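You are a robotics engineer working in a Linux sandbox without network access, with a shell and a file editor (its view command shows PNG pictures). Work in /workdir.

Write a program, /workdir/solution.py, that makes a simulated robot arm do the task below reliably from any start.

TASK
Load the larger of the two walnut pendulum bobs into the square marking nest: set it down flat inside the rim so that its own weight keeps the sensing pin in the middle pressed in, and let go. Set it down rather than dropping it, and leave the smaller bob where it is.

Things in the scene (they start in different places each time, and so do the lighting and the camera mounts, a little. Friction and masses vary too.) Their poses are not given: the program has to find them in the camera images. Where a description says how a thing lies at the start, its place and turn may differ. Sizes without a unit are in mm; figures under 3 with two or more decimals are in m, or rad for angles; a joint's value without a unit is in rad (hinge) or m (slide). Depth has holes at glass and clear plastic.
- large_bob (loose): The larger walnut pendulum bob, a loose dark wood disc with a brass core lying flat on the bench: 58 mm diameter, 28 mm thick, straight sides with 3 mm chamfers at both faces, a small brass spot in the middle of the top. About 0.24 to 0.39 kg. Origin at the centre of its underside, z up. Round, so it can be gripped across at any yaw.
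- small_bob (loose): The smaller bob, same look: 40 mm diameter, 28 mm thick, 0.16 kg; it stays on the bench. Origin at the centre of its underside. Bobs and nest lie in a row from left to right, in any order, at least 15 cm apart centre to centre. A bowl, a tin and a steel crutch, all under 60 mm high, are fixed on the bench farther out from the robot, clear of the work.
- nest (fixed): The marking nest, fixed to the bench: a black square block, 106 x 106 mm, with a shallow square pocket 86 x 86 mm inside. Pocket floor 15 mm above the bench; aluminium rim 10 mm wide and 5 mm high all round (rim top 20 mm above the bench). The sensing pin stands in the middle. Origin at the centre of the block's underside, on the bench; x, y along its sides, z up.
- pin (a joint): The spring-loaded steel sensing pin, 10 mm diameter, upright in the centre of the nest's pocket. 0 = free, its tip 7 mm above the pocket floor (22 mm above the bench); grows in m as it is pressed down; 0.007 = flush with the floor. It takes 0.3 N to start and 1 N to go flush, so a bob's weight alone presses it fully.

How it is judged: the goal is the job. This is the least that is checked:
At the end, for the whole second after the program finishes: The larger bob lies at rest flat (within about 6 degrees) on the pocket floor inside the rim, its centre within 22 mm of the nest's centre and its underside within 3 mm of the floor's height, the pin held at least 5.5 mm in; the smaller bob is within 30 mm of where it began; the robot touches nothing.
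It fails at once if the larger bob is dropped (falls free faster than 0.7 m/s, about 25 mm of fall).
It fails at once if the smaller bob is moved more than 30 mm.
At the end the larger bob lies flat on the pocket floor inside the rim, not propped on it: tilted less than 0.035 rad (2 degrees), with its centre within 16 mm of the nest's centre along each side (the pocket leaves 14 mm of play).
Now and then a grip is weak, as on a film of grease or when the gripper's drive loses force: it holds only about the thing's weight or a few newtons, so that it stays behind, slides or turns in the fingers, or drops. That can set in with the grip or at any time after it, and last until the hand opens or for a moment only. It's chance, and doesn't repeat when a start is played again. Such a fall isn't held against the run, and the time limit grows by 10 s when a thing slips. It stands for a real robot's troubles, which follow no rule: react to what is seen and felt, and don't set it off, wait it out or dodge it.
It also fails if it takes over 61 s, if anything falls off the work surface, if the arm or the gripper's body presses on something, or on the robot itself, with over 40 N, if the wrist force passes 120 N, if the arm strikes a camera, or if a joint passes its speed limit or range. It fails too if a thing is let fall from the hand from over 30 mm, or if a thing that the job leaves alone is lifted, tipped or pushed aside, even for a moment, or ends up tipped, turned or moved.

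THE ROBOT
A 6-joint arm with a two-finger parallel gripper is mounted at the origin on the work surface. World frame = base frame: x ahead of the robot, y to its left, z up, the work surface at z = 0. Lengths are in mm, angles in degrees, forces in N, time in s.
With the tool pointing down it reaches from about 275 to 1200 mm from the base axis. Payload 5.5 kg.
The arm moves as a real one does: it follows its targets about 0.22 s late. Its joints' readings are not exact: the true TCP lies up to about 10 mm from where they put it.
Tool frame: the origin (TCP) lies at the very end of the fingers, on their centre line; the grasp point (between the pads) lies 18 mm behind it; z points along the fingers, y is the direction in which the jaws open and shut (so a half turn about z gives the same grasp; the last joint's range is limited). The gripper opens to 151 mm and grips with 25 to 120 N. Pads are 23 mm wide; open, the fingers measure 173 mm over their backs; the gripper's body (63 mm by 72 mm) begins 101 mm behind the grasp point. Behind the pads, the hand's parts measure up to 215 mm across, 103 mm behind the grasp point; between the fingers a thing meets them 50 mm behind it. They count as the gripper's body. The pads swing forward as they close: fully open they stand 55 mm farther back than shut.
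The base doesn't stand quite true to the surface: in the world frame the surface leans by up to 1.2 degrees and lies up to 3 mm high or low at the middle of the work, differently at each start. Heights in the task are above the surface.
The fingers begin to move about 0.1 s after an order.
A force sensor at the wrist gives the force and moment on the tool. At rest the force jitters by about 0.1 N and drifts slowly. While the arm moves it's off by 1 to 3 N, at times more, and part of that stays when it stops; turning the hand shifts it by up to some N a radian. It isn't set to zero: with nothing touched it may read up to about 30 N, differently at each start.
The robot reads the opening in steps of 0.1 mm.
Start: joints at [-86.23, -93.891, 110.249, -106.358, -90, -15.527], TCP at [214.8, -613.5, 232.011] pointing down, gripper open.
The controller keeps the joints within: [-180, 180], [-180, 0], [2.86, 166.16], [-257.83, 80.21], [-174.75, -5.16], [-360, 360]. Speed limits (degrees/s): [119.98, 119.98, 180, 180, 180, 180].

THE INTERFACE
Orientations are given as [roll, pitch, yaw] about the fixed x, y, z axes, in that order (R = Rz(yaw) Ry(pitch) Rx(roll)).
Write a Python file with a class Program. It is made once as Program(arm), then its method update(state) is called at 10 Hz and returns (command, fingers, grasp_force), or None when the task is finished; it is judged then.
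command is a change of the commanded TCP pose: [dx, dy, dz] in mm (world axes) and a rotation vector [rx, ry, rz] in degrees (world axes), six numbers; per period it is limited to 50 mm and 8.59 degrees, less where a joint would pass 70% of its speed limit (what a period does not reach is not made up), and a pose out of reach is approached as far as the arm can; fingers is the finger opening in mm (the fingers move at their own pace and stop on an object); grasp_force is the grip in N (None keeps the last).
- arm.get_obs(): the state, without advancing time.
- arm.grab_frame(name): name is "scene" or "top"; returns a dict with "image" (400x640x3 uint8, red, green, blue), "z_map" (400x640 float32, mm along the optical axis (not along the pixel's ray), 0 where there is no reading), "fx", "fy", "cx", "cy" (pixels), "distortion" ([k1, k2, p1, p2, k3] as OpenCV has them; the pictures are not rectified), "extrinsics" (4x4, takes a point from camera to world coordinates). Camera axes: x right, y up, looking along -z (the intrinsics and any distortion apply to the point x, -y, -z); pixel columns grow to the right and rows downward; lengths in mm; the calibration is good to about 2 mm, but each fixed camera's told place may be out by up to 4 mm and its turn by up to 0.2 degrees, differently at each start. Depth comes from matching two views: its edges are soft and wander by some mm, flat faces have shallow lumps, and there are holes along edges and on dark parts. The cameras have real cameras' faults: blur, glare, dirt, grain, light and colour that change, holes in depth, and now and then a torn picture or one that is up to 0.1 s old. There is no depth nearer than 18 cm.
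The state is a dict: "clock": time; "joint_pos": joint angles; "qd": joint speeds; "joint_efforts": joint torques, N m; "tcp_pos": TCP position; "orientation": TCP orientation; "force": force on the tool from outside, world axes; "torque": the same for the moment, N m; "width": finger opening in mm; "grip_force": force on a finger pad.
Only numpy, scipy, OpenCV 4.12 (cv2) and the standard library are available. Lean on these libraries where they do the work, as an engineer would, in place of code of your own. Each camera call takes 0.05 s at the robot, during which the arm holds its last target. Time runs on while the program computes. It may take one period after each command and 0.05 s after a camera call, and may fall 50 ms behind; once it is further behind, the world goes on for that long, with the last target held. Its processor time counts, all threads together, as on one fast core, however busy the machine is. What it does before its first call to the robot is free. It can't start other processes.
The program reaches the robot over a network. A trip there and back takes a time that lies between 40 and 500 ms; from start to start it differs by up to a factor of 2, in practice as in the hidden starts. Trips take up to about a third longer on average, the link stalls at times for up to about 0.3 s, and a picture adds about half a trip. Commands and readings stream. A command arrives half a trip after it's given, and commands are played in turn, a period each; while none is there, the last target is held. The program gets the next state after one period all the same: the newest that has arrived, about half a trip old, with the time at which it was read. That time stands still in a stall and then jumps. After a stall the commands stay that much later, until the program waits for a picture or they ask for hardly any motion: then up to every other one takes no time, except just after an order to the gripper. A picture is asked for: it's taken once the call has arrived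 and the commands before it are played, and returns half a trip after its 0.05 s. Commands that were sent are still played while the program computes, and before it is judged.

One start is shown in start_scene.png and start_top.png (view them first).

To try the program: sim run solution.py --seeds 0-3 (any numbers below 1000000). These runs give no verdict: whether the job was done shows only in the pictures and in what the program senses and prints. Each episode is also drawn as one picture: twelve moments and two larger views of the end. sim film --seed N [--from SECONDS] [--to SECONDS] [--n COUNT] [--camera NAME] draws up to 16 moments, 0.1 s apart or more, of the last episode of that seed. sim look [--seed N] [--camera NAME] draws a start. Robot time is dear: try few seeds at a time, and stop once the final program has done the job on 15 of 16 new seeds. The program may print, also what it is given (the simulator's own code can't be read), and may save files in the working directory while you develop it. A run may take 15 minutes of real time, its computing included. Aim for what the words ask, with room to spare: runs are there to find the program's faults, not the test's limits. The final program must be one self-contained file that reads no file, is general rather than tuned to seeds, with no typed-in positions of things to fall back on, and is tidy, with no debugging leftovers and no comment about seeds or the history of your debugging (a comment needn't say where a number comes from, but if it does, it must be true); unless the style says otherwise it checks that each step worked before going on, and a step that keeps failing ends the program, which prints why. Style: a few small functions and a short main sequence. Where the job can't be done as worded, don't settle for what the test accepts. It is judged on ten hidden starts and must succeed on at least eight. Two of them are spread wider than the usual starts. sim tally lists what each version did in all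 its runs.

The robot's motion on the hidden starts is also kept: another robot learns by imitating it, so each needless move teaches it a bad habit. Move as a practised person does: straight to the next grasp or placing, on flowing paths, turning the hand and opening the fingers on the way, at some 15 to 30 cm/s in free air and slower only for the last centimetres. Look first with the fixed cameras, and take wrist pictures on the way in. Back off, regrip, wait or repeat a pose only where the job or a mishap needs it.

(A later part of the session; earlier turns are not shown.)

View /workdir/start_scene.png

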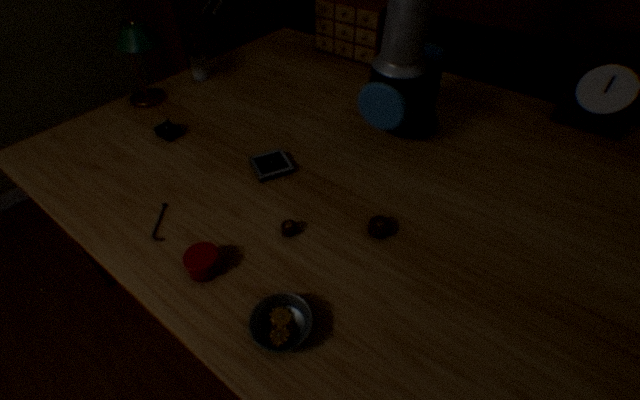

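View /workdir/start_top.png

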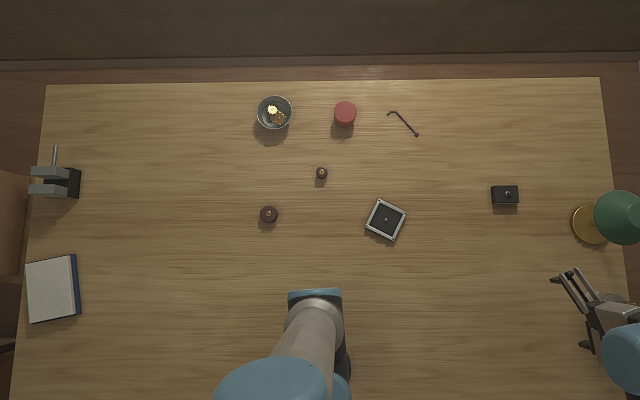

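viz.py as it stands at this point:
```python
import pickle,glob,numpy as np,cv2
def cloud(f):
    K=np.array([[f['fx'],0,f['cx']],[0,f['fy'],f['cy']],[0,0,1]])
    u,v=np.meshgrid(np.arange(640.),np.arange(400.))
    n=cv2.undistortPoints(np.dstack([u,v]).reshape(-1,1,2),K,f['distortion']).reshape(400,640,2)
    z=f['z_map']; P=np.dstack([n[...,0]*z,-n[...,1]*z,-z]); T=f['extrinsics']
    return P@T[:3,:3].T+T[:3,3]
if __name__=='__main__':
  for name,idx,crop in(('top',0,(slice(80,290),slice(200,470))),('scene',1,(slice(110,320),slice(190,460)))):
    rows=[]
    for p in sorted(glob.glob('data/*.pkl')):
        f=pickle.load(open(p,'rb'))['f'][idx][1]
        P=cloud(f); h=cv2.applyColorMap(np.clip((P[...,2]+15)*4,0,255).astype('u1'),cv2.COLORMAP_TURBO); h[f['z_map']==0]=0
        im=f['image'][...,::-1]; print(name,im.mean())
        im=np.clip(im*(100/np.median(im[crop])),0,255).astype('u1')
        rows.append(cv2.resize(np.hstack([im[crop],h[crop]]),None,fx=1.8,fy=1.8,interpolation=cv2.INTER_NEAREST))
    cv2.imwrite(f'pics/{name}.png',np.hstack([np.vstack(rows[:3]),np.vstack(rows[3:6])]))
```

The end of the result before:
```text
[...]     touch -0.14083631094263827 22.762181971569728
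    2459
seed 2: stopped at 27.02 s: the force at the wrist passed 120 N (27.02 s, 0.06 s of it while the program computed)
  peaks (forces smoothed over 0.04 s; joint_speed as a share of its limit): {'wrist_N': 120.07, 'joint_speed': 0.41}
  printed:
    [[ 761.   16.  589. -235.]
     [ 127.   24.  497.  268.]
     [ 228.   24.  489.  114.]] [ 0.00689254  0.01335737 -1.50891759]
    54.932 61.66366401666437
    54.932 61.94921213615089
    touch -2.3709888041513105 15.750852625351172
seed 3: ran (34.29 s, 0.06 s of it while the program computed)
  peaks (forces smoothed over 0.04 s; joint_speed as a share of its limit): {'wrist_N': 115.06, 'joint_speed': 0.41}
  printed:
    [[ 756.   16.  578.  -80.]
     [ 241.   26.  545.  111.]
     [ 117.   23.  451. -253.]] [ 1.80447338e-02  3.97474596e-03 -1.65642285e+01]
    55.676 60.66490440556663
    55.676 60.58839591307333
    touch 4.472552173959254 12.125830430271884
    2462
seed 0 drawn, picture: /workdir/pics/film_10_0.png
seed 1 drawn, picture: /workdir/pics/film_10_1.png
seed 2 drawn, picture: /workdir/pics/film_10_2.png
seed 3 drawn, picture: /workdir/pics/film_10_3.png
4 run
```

```bash
cd /workdir; cat > v2.py <<'E'
import pickle,glob,numpy as np,cv2
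from viz import cloud
np.set_printoptions(precision=2,suppress=True,linewidth=200)
log,pics=pickle.load(open('data2/2459.pkl','rb'))
for i,(st,p,w) in enumerate(log):
    if 35<i<100 or 225<i<270: print(i,round(st['clock'],2),p,st['tcp_pos'],st['force'],st['torque'],w,st['width'],round(st['grip_force'],1))
rows=[]
for p in sorted(glob.glob('data2/*.pkl')):
  log,pics=pickle.load(open(p,'rb'))
  for cam in('scene','top'):
    a=[];b=[]
    for tag,n,f,st in pics:
        if n!=cam or tag not in('hover40','grip40','hover-50','nest'):continue
        T=np.linalg.inv(f['extrinsics']);q=T[:3,:3]@(st['tcp_pos']+[0,0,110])+T[:3,3]
        u=int(f['cx']+f['fx']*q[0]/-q[2]);v=int(f['cy']-f['fy']*q[1]/-q[2]);v=max(v,90)
        crop=(slice(v-90,v+90),slice(u-60,u+60))
        h=cv2.applyColorMap(np.clip((f['z_map']+q[2]+200)*.6,0,255).astype('u1'),cv2.COLORMAP_TURBO); h[f['z_map']==0]=0
        im=f['image'][...,::-1];im=np.clip(im*(100/np.median(im[crop])),0,255).astype('u1')
        a+= [im[crop],h[crop]]
    rows.append(np.hstack(a))
cv2.imwrite('pics/h.png',cv2.resize(np.vstack(rows),None,fx=2,fy=2,interpolation=cv2.INTER_NEAREST))
E
python3 v2.py
```

View /workdir/pics/h.png

View /workdir/pics/film_10_1.png

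```text
36 4.12 [489.3   -6.8   85.01] [454.93 -85.45 103.99] [  4.02 -16.38  -6.99] [-0.02  0.08 -0.26] 100 99.944 0.0
37 4.22 [497.03  10.28  80.87] [464.67 -63.76  98.76] [  3.75 -16.73  -8.88] [-0.03  0.07 -0.26] 100 99.944 0.0
38 4.31 [504.34  26.43  76.95] [471.94 -47.57  94.87] [  4.9  -16.21  -8.53] [-0.03  0.08 -0.26] 100 99.944 0.0
39 4.4 [511.18  41.56  73.29] [479.68 -30.31  90.71] [  2.76 -15.08  -5.97] [-0.04  0.08 -0.26] 100 99.944 0.0
40 4.52 [517.54  55.61  69.88] [489.1   -9.29  85.64] [  4.16 -15.11  -7.09] [-0.04  0.08 -0.26] 100 99.944 0.0
41 4.62 [523.37  68.5   66.76] [496.76   7.83  81.51] [  3.83 -15.51  -7.45] [-0.04  0.08 -0.26] 100 99.944 0.0
42 4.71 [528.64  80.16  63.94] [503.4   22.71  77.91] [  4.32 -17.66  -8.46] [-0.04  0.08 -0.27] 100 99.944 0.0
43 4.82 [533.32  90.5   61.43] [510.76  39.21  73.91] [  2.78 -15.49  -8.32] [-0.05  0.07 -0.27] 100 99.944 0.0
44 4.92 [537.38  99.46  59.26] [517.07  53.33  70.51] [  2.48 -15.14  -8.53] [-0.05  0.07 -0.26] 100 99.944 0.0
45 5.03 [540.77 106.95  57.44] [523.3   67.31  67.11] [  2.71 -16.15  -7.77] [-0.05  0.07 -0.27] 100 99.944 0.0
46 5.11 [543.47 112.91  56.  ] [527.65  77.1   64.73] [  3.19 -15.23  -7.86] [-0.04  0.06 -0.26] 100 99.944 0.0
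47 5.21 [545.43 117.26  54.95] [532.33  87.63  62.18] [  3.29 -15.09  -8.24] [-0.04  0.05 -0.26] 100 99.944 0.0
48 5.33 [546.64 119.93  54.3 ] [537.01  98.17  59.6 ] [  1.92 -15.65  -7.43] [-0.04  0.06 -0.25] 100 99.944 0.0
49 5.42 [547.05 120.83  54.08] [540.32 105.63  57.79] [  2.83 -15.73  -8.96] [-0.05  0.06 -0.26] 100 99.944 0.0
50 5.48 [547.05 120.83  54.08] [541.95 109.26  56.97] [  2.85 -14.99  -7.92] [-0.05  0.06 -0.25] 100 99.944 0.0
51 5.61 [547.05 120.83  54.08] [544.56 115.23  55.45] [  2.68 -14.78  -8.21] [-0.04  0.06 -0.25] 100 99.944 0.0
52 5.72 [547.05 120.83  54.08] [546.   118.48  54.65] [  2.7  -15.22  -8.14] [-0.06  0.06 -0.26] 100 99.944 0.0
53 5.82 [547.05 120.83  54.08] [546.55 119.74  54.34] [  2.65 -15.53  -8.22] [-0.07  0.07 -0.25] 100 99.944 0.0
54 5.92 [547.05 120.83  54.08] [546.85 120.41  54.18] [  2.47 -15.36  -8.21] [-0.08  0.07 -0.26] 100 99.944 0.0
55 6.02 [547.05 120.83  54.08] [546.95 120.65  54.12] [  2.55 -15.33  -7.99] [-0.09  0.06 -0.25] 100 99.944 0.0
56 6.72 [547.05 120.83  51.48] [547.04 120.83  54.08] [  2.5  -15.57  -7.94] [-0.1   0.07 -0.25] 100 99.944 0.0
57 6.83 [547.05 120.83  44.76] [547.06 120.84  54.09] [  2.47 -15.62  -7.93] [-0.1   0.07 -0.25] 100 99.944 0.0
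58 6.93 [547.05 120.83  35.58] [547.1  120.83  53.78] [  2.2  -15.36  -7.74] [-0.1   0.08 -0.25] 100 99.944 0.0
59 7.03 [547.05 120.83  25.58] [547.19 120.82  51.95] [  3.09 -15.55  -7.45] [-0.11  0.08 -0.25] 100 99.944 0.0
60 7.12 [547.05 120.83  16.4 ] [547.26 120.82  47.96] [  2.32 -14.72  -6.59] [-0.1   0.08 -0.26] 100 99.944 0.0
61 7.22 [547.05 120.83   9.68] [547.28 120.82  41.16] [  2.54 -16.18  -8.48] [-0.1   0.08 -0.26] 100 99.944 0.0
62 7.33 [547.05 120.83   7.08] [547.23 120.81  32.19] [  2.29 -15.82  -7.3 ] [-0.1   0.07 -0.26] 100 99.944 0.0
63 7.43 [547.05 120.83   7.08] [547.18 120.83  23.72] [  2.89 -15.41  -7.68] [-0.1   0.09 -0.25] 100 99.944 0.0
64 7.48 [547.05 120.83   7.08] [547.12 120.83  19.8 ] [  2.93 -15.62  -7.77] [-0.1   0.07 -0.26] 100 99.944 0.0
65 7.62 [547.05 120.83   7.08] [546.96 120.83  11.8 ] [  2.35 -15.48  -8.62] [-0.11  0.09 -0.25] 100 99.944 0.0
66 7.73 [547.05 120.83   7.08] [546.94 120.84   8.94] [  2.77 -15.68  -7.46] [-0.1   0.07 -0.25] 100 99.944 0.0
67 7.83 [547.05 120.83   7.08] [546.98 120.83   7.91] [  2.77 -15.08  -7.29] [-0.1   0.07 -0.26] 100 99.944 0.0
68 7.92 [547.05 120.83   7.08] [547.03 120.83   7.43] [  2.81 -15.75  -7.73] [-0.11  0.07 -0.25] 100 99.944 0.0
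69 8.02 [547.05 120.83   7.08] [547.03 120.83   7.22] [  2.96 -15.6   -7.43] [-0.1   0.07 -0.26] 40 99.944 0.0
70 8.09 [547.05 120.83   7.08] [547.04 120.84   7.16] [  2.98 -15.7   -7.51] [-0.1   0.07 -0.26] 40 99.944 0.0
71 8.22 [547.05 120.83   7.08] [547.04 120.83   7.1 ] [  3.09 -15.47  -7.93] [-0.09  0.06 -0.26] 40 99.44800000000001 0.0
72 8.3 [547.05 120.83   7.08] [547.13 120.77   7.13] [  4.18 -17.84  -5.33] [-0.73 -0.36 -0.26] 40 87.048 0.5
73 8.43 [547.05 120.83   7.08] [547.34 120.73   7.28] [  4.5  -17.24  -6.82] [-0.59 -0.34 -0.25] 40 65.72 0.4
74 8.53 [547.05 120.83   7.08] [547.9  120.75   7.8 ] [  0.09 -15.58   3.17] [ 0.1   1.32 -0.25] 40 55.056 62.2
75 8.62 [547.05 120.83   7.08] [547.85 120.76   7.78] [  0.91 -15.7    4.3 ] [-0.01  0.98 -0.25] 40 55.056 62.2
76 8.72 [547.05 120.83   7.08] [547.85 120.76   7.78] [  0.96 -15.63   4.11] [-0.02  0.97 -0.24] 40 55.056 62.2
77 8.82 [547.05 120.83   7.08] [547.85 120.76   7.78] [  0.95 -15.73   4.26] [-0.02  0.96 -0.25] 40 55.056 62.2
78 8.93 [547.05 120.83   7.08] [547.84 120.76   7.77] [  0.85 -15.71   4.24] [-0.02  0.97 -0.25] 40 55.056 62.2
79 9.02 [547.05 120.83   7.08] [547.85 120.76   7.78] [  1.04 -15.64   4.23] [-0.02  0.98 -0.26] 40 55.056 62.2
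80 9.12 [547.05 120.83   7.08] [547.85 120.76   7.77] [  1.03 -15.71   4.26] [-0.02  0.97 -0.25] 40 55.056 62.2
81 9.22 [547.05 120.83   7.08] [547.85 120.76   7.77] [  1.14 -15.6    4.23] [-0.02  0.97 -0.26] 40 55.056 62.2
82 9.32 [547.05 120.83   7.08] [547.84 120.76   7.78] [  0.91 -15.67   4.3 ] [-0.03  0.97 -0.25] 40 55.056 62.2
83 9.43 [547.05 120.83   7.08] [547.84 120.76   7.77] [  1.14 -15.62   4.19] [-0.03  0.97 -0.24] 40 55.056 62.2
84 10.12 [547.05 120.83   7.08] [547.85 120.75   7.78] [  0.98 -15.56   4.46] [-0.03  0.97 -0.25] 100 55.056 62.2
85 10.23 [547.05 120.83   7.08] [547.84 120.76   7.77] [  0.95 -15.74   4.36] [-0.04  0.97 -0.25] 100 55.056 62.2
86 10.33 [547.05 120.83   7.08] [547.23 120.82   7.27] [  2.79 -15.62  -8.06] [-0.1   0.13 -0.25] 100 64.108 0.0
87 10.42 [547.05 120.83   7.08] [547.06 120.84   7.11] [  2.89 -15.32  -7.71] [-0.1   0.09 -0.26] 100 77.376 0.0
88 10.5 [547.05 120.83   7.08] [547.05 120.84   7.09] [  2.74 -15.49  -7.44] [-0.1   0.09 -0.26] 100 90.768 0.0
89 10.62 [547.05 120.83   7.08] [547.06 120.83   7.09] [  2.92 -15.51  -7.82] [-0.11  0.07 -0.26] 100 99.944 0.0
90 10.7 [547.05 120.83   7.08] [547.06 120.84   7.09] [  2.94 -15.46  -7.63] [-0.1   0.07 -0.26] 100 99.944 0.0
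91 10.83 [547.05 120.83   7.08] [547.04 120.83   7.08] [  2.98 -15.66  -7.98] [-0.1   0.07 -0.25] 100 99.944 0.0
92 10.92 [547.05 120.83   7.5 ] [547.05 120.84   7.08] [  2.93 -15.49  -7.91] [-0.1   0.07 -0.25] 100 99.944 0.0
93 11.03 [547.05 120.83   8.69] [547.05 120.84   7.08] [  2.97 -15.36  -7.71] [-0.1   0.07 -0.26] 100 99.944 0.0
94 11.11 [547.05 120.83  10.56] [547.04 120.83   7.09] [  2.97 -15.36  -7.65] [-0.1   0.07 -0.26] 100 99.944 0.0
95 11.22 [547.05 120.83  13.01] [547.04 120.83   7.3 ] [  2.75 -15.45  -7.84] [-0.1   0.08 -0.26] 100 99.944 0.0
96 11.32 [547.05 120.83  15.95] [546.99 120.84   7.9 ] [  2.82 -14.83  -8.03] [-0.09  0.08 -0.26] 100 99.944 0.0
97 11.43 [547.05 120.83  19.27] [547.01 120.84   9.25] [  2.26 -16.21  -8.78] [-0.09  0.08 -0.26] 100 99.944 0.0
98 11.53 [547.05 120.83  22.88] [547.01 120.84  10.92] [  3.06 -16.56  -8.73] [-0.08  0.09 -0.26] 100 99.944 0.0
99 11.63 [547.05 120.83  26.68] [547.02 120.84  13.49] [  1.96 -16.07  -8.09] [-0.08  0.08 -0.26] 100 99.944 0.0
226 26.63 [530.32 -59.58  69.08] [529.61 -57.87  68.96] [  2.86 -15.73  -7.77] [-0.15  0.06 -0.26] 100 99.944 0.0
227 26.73 [530.32 -59.58  69.08] [530.01 -58.82  69.03] [  2.63 -15.61  -7.8 ] [-0.13  0.07 -0.26] 100 99.944 0.0
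228 27.38 [529.71 -61.41  69.69] [530.31 -59.58  69.08] [  2.77 -15.62  -7.99] [-0.11  0.07 -0.26] 100 99.944 0.0
229 27.45 [527.95 -66.68  71.46] [530.32 -59.59  69.09] [  2.96 -15.49  -8.18] [-0.11  0.08 -0.26] 100 99.944 0.0
230 27.57 [525.14 -75.1   74.28] [530.2  -59.87  69.17] [  2.68 -15.35  -8.04] [-0.08  0.07 -0.25] 100 99.944 0.0
231 27.68 [521.38 -86.37  78.06] [529.5  -61.85  69.82] [  3.12 -15.36  -7.35] [-0.04  0.05 -0.26] 100 99.944 0.0
232 27.77 [ 516.76 -100.19   82.7 ] [528.38 -65.23  70.94] [  2.61 -15.    -8.33] [-0.03  0.06 -0.26] 100 99.944 0.0
233 27.88 [ 511.4  -116.25   88.08] [526.02 -72.48  73.37] [  2.41 -15.62  -8.82] [-0.09  0.09 -0.26] 100 99.944 0.0
234 27.97 [ 505.39 -134.27   94.12] [523.64 -79.89  75.87] [  2.8  -14.89  -8.1 ] [-0.02  0.06 -0.26] 100 99.944 0.0
235 28.07 [ 498.82 -153.93  100.72] [520.3  -90.01  79.24] [  3.78 -15.04  -8.23] [-0.01  0.05 -0.26] 100 99.944 0.0
236 28.18 [ 491.81 -174.95  107.77] [ 515.65 -104.33   84.01] [  2.39 -14.41  -8.06] [-0.01  0.06 -0.26] 100 99.944 0.0
237 28.28 [ 484.45 -197.01  115.16] [ 510.08 -121.57   89.79] [  3.35 -16.8   -7.83] [-0.03  0.07 -0.27] 100 99.944 0.0
238 28.35 [ 476.83 -219.82  122.81] [ 506.25 -133.4    93.74] [  4.46 -15.87  -8.76] [-0.04  0.07 -0.27] 100 99.944 0.0
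239 28.48 [ 469.07 -243.08  130.61] [ 498.37 -157.58  101.83] [  4.44 -15.75  -6.92] [-0.04  0.08 -0.26] 100 99.944 0.0
240 28.57 [ 461.25 -266.5   138.47] [ 491.53 -178.47  108.82] [  3.31 -16.52  -7.01] [-0.04  0.08 -0.27] 100 99.944 0.0
241 28.68 [ 453.49 -289.76  146.27] [ 483.72 -202.22  116.78] [  3.25 -15.23  -8.07] [-0.05  0.09 -0.26] 100 99.944 0.0
242 28.77 [ 445.87 -312.57  153.92] [ 476.86 -222.96  123.73] [  4.1  -15.44  -5.97] [-0.05  0.08 -0.26] 100 99.944 0.0
243 28.87 [ 438.51 -334.64  161.31] [ 469.87 -244.05  130.81] [  3.64 -16.28  -6.34] [-0.05  0.1  -0.25] 100 99.944 0.0
244 28.98 [ 431.49 -355.65  168.36] [ 460.89 -271.03  139.88] [  2.59 -15.61  -7.73] [-0.06  0.09 -0.25] 100 99.944 0.0
245 29.07 [ 424.93 -375.31  174.96] [ 453.86 -292.05  146.95] [  4.02 -16.91  -8.57] [-0.06  0.09 -0.25] 100 99.944 0.0
246 29.18 [ 418.92 -393.33  181.  ] [ 445.7  -316.36  155.13] [  1.62 -15.46  -7.22] [-0.06  0.1  -0.25] 100 99.944 0.0
247 29.23 [ 413.55 -409.4   186.38] [ 442.01 -327.28  158.81] [  1.34 -15.53  -9.31] [-0.07  0.11 -0.24] 100 99.944 0.0
248 29.38 [ 408.94 -423.21  191.02] [ 431.47 -358.47  169.28] [  2.56 -15.09  -7.97] [-0.07  0.1  -0.23] 100 99.944 0.0
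249 29.47 [ 405.18 -434.48  194.8 ] [ 426.02 -374.49  174.68] [  3.06 -15.56  -8.04] [-0.07  0.1  -0.21] 100 99.944 0.0
250 29.57 [ 402.37 -442.9   197.62] [ 419.51 -393.6   181.11] [  4.52 -16.6   -8.81] [-0.08  0.11 -0.21] 100 99.944 0.0
251 29.68 [ 400.61 -448.18  199.39] [ 413.77 -410.36  186.75] [  3.84 -16.26  -9.09] [-0.07  0.11 -0.2 ] 100 99.944 0.0
252 29.78 [ 400. -450.  200.] [ 409.27 -423.46  191.16] [  1.95 -16.23  -8.11] [-0.09  0.11 -0.21] 100 99.944 0.0
253 29.88 [ 400. -450.  200.] [ 405.92 -433.19  194.39] [  3.05 -16.28  -7.18] [-0.1   0.11 -0.19] 100 99.944 0.0
254 29.96 [ 400. -450.  200.] [ 403.57 -439.95  196.65] [  4.25 -16.61  -8.22] [-0.11  0.13 -0.19] 100 99.944 0.0
255 30.08 [ 400. -450.  200.] [ 401.41 -446.14  198.71] [  3.38 -16.78  -7.75] [-0.09  0.11 -0.2 ] 100 99.944 0.0
256 30.18 [ 400. -450.  200.] [ 400.66 -448.27  199.42] [  2.92 -16.15  -7.98] [-0.05  0.09 -0.19] 100 99.944 0.0
257 30.27 [ 400. -450.  200.] [ 400.29 -449.22  199.74] [  3.6  -16.22  -7.99] [-0.02  0.08 -0.19] 100 99.944 0.0
258 30.38 [ 400. -450.  200.] [ 400.11 -449.7   199.89] [  3.6  -16.07  -7.86] [-0.01  0.07 -0.18] 100 99.944 0.0
```

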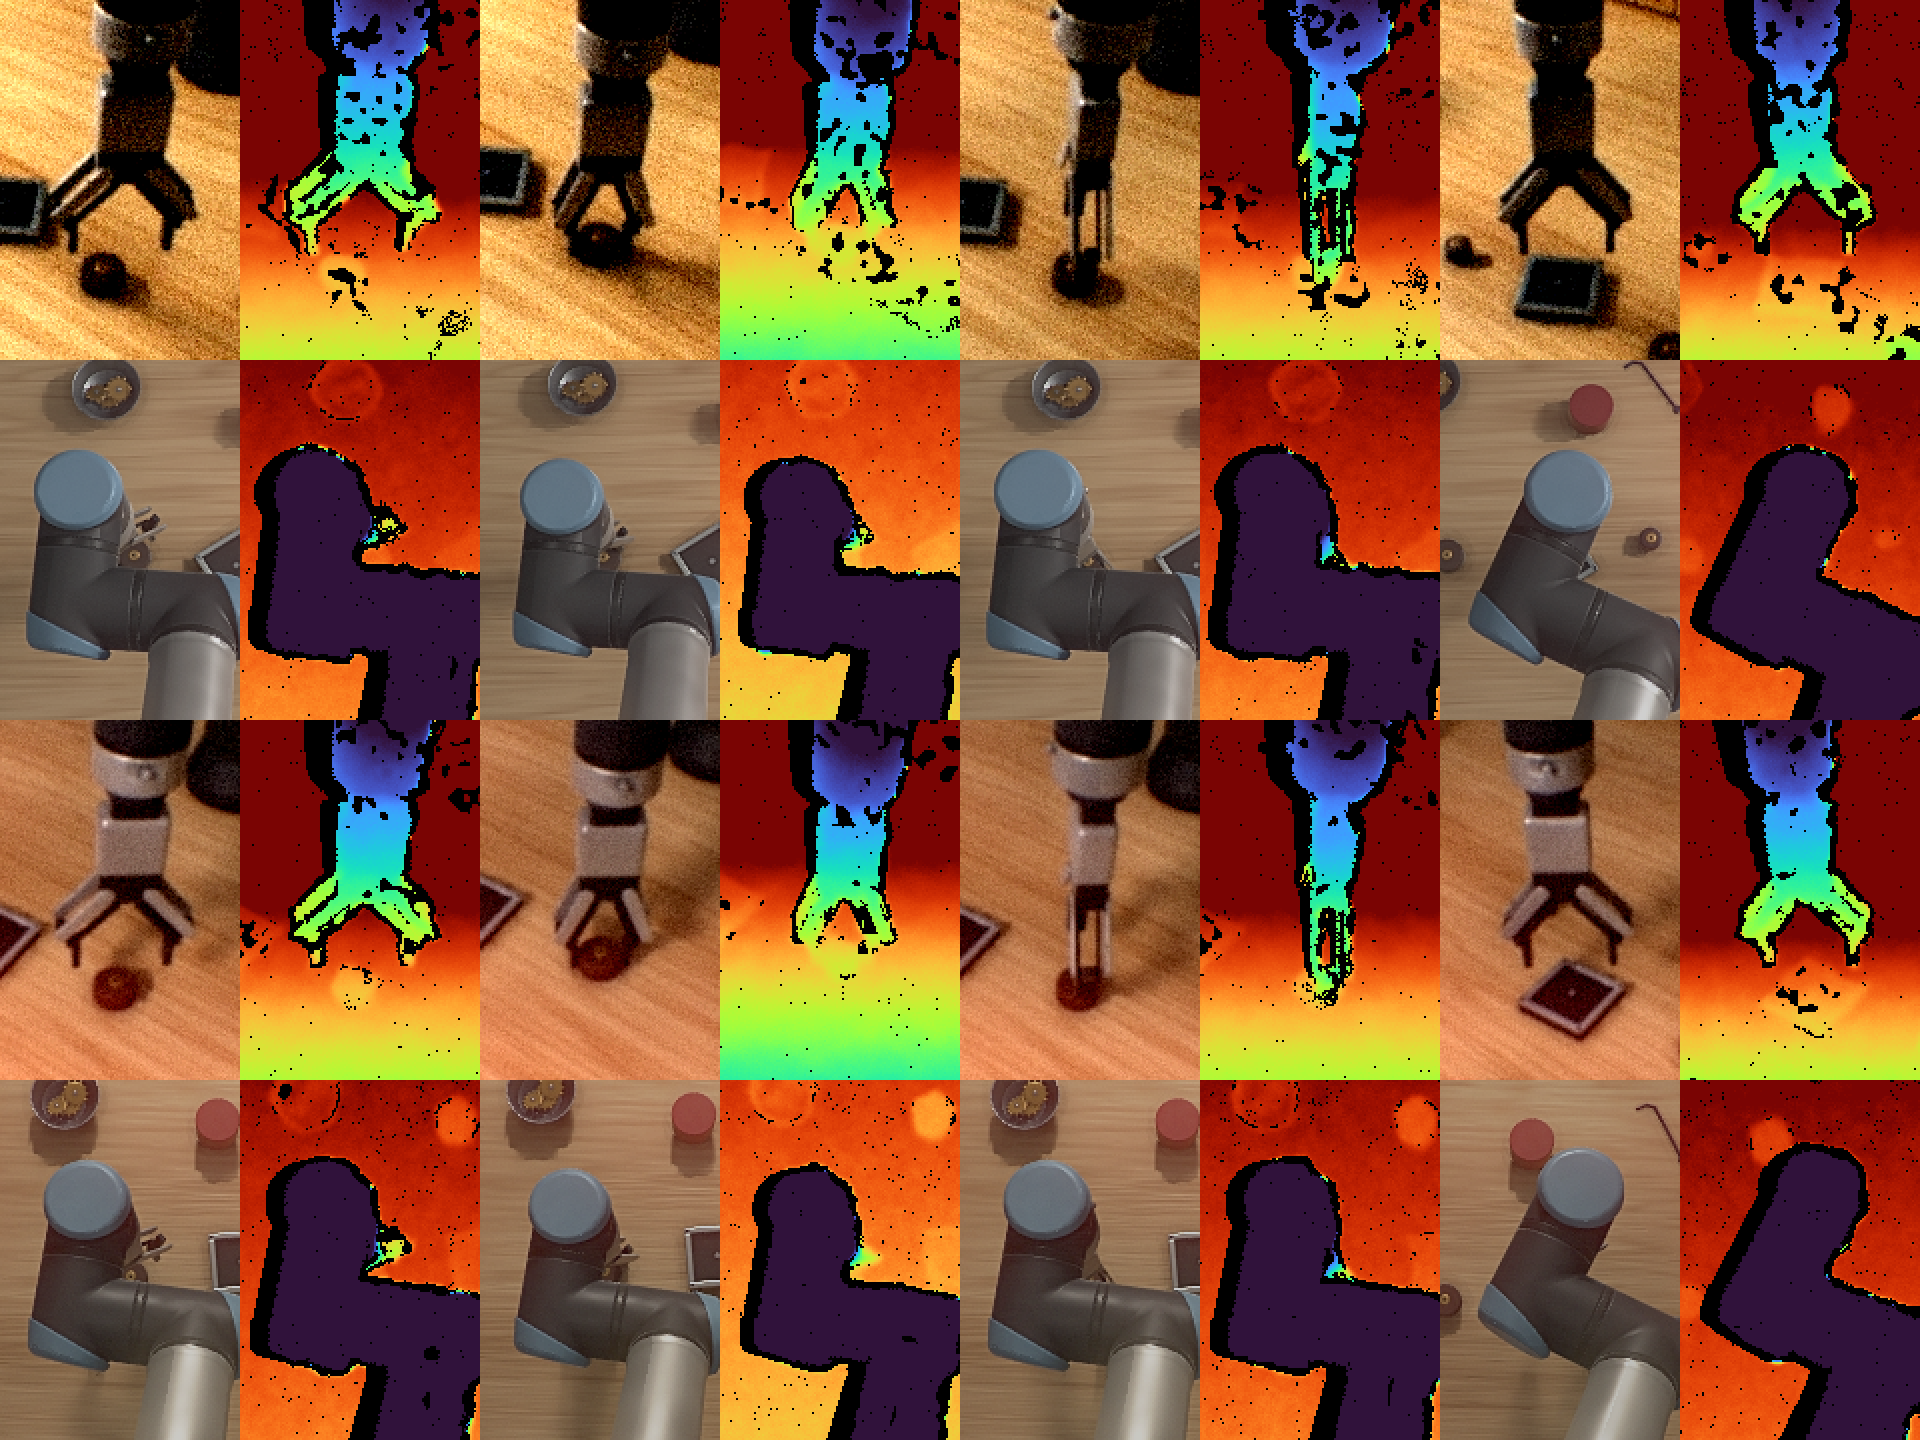

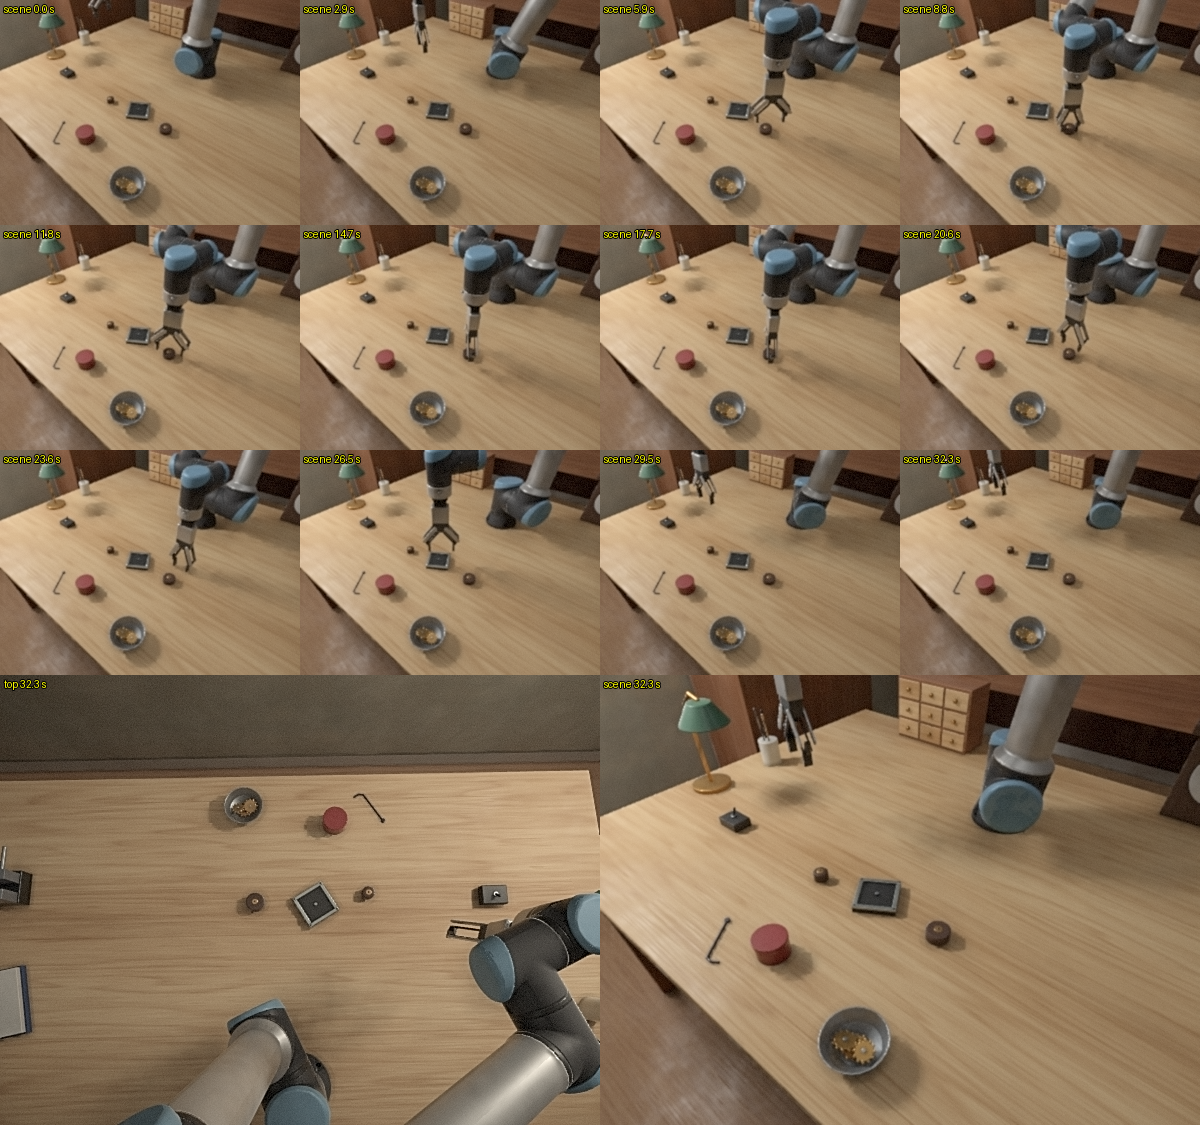

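```bash
cd /workdir; cat > v3.py <<'E'
import pickle,glob,numpy as np,cv2
from viz import cloud
from scipy.spatial.transform import Rotation as Rot
np.set_printoptions(precision=2,suppress=True,linewidth=200)
rows=[]
for p in sorted(glob.glob('data2/*.pkl')):
  log,pics=pickle.load(open(p,'rb'))
  k=np.argmax([s['force'][2] for s,_,_ in log])
  for st,q,w in log[k-10:k+6]: print(round(st['clock'],2),q,st['tcp_pos'],st['force'],st['torque'],w,st['width'])
  a=[]
  for tags in (('hover40','nest'),('hover-50',),('hover0',)):
    im=np.zeros((520,440,3),'u1')
    for (tag,n,f,st) in pics:
        if n!='scene' or tag not in tags:continue
        R=Rot.from_euler('xyz',st['orientation'],degrees=True).as_matrix()
        Q=(cloud(f)[f['z_map']>0]-st['tcp_pos'])@R
        Q=Q[(abs(Q[:,0])<90)&(abs(Q[:,1])<110)&(Q[:,2]<10)&(Q[:,2]>-500)]
        col=(0,255,0) if tag!='nest' else (0,0,255)
        im[(Q[:,2]+505).astype(int),(Q[:,1]+120).astype(int)]=col
        im[(Q[:,2]+505).astype(int),(Q[:,0]+340).astype(int)]=col
    im[:,120,0]=255;im[:,340,0]=255;im[5::50,::3,0]=255
    a.append(im)
  rows.append(np.hstack(a))
cv2.imwrite('pics/h.png',cv2.resize(cv2.dilate(np.vstack(rows),np.ones((2,2))),None,fx=1.5,fy=1.5))
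E
python3 v3.py
```

View /workdir/pics/h.png

```text
24.02 [447.05 120.83   2.68] [447.05 120.83   5.53] [  3.49 -15.71  -8.08] [-0.01  0.08 -0.24] 58 58.032000000000004
24.13 [447.05 120.83   1.98] [447.04 120.84   4.76] [  3.05 -16.06  -7.68] [-0.01  0.08 -0.25] 58 58.032000000000004
24.23 [447.05 120.83   1.28] [447.05 120.83   4.07] [  3.07 -15.97  -7.77] [-0.02  0.08 -0.24] 58 58.032000000000004
24.33 [447.05 120.83   0.58] [447.05 120.83   3.37] [  3.26 -16.41  -7.72] [-0.    0.08 -0.24] 58 58.032000000000004
24.43 [447.05 120.83  -0.12] [447.06 120.83   2.74] [  3.37 -16.17  -8.  ] [-0.02  0.07 -0.24] 58 58.032000000000004
24.52 [447.05 120.83  -0.82] [447.05 120.83   2.03] [  3.56 -15.9   -8.25] [-0.01  0.08 -0.25] 58 58.032000000000004
24.62 [447.05 120.83  -1.52] [447.05 120.83   1.33] [  3.07 -15.76  -8.22] [-0.02  0.09 -0.24] 58 58.032000000000004
24.72 [447.05 120.83  -2.22] [447.14 120.77   0.83] [ -7.48 -14.37  14.99] [-0.08  4.56 -0.47] 58 58.032000000000004
24.82 [447.05 120.83  12.38] [447.25 120.73   0.64] [-27.61 -13.47  53.07] [ 0.28 12.67 -0.49] 58 58.032000000000004
24.91 [447.05 120.83  39.48] [447.33 120.71   0.51] [-42.78 -13.27  81.56] [ 0.54 18.76 -0.54] 58 58.156
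25.0 [447.05 120.83  54.08] [447.4  120.69   0.52] [-47.43 -13.11  87.99] [ 0.72 20.77 -0.58] 58 58.156
25.13 [448.99 116.63  54.43] [446.86 120.87   5.95] [  4.13 -15.37  -9.79] [-0.01  0.11 -0.25] 100 58.032000000000004
25.23 [454.31 105.11  55.39] [447.13 120.82  19.22] [  3.26 -16.36  -8.22] [-0.02  0.08 -0.24] 100 58.032000000000004
25.33 [462.25  87.9   56.82] [447.91 120.5   36.61] [  2.88 -15.55  -6.54] [ 0.04  0.1  -0.25] 100 59.52
25.38 [472.07  66.61  58.59] [448.31 119.78  42.41] [  2.27 -14.71  -6.82] [ 0.09  0.13 -0.25] 100 66.96000000000001
25.53 [483.02  42.89  60.56] [451.66 111.84  51.57] [  2.74 -15.62  -8.47] [ 0.15  0.19 -0.25] 100 91.016
25.15 [445.18 111.03  -1.99] [445.17 111.03   1.33] [8.49 0.19 0.59] [ 0.02 -0.13  0.01] 58 58.032000000000004
25.23 [445.18 111.03  -2.69] [445.18 111.03   0.74] [8.39 0.33 0.26] [ 0.03 -0.13  0.01] 58 58.032000000000004
25.35 [445.18 111.03  -3.39] [445.18 111.03  -0.07] [ 8.32 -0.2   0.37] [ 0.03 -0.14  0.01] 58 58.032000000000004
25.43 [445.18 111.03  -4.09] [445.18 111.03  -0.6 ] [7.99 0.05 0.63] [ 0.03 -0.14  0.01] 58 58.032000000000004
25.57 [445.18 111.03  -4.79] [445.18 111.03  -1.59] [8.3  0.14 0.49] [ 0.02 -0.14  0.02] 58 58.032000000000004
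25.67 [445.18 111.03  -5.49] [445.17 111.03  -2.3 ] [ 8.48 -0.46  0.46] [ 0.03 -0.14  0.01] 58 58.032000000000004
25.77 [445.18 111.03  -6.19] [445.18 111.02  -3.04] [ 8.13 -0.07  0.74] [ 0.03 -0.13  0.02] 58 58.032000000000004
25.87 [445.18 111.03  -6.89] [445.25 111.03  -3.62] [ 3.36 -0.41 11.95] [0.48 1.76 0.18] 58 58.032000000000004
25.98 [445.18 111.03   7.53] [445.4  111.06  -3.94] [-14.75  -0.58  46.16] [1.31 8.86 0.61] 58 58.032000000000004
26.05 [445.18 111.03  34.3 ] [445.5  111.06  -4.08] [-28.34  -0.48  71.44] [ 1.81 14.16  0.73] 58 58.032000000000004
26.16 [445.18 111.03  48.71] [445.61 111.04  -4.28] [-48.14   0.12 108.91] [ 2.47 22.02  0.77] 58 58.156
26.26 [447.12 108.24  48.93] [445.29 111.04  -3.19] [ 8.89  0.04 -1.05] [ 0.03 -0.22  0.01] 100 58.032000000000004
26.35 [452.55 100.43  49.55] [444.96 111.06   4.12] [ 8.97 -0.3  -1.87] [ 0.03 -0.12  0.01] 100 58.032000000000004
26.48 [460.88  88.44  50.49] [445.65 110.95  23.99] [ 8.56 -0.06  0.96] [ 0.05 -0.14  0.01] 100 58.032000000000004
26.56 [471.54  73.11  51.69] [446.29 110.48  35.46] [ 7.01 -0.13  2.4 ] [ 0.08 -0.12  0.  ] 100 64.356
26.65 [483.95  55.26  53.09] [447.52 108.51  42.74] [7.54 0.41 0.91] [ 0.12 -0.06  0.01] 100 78.988
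```

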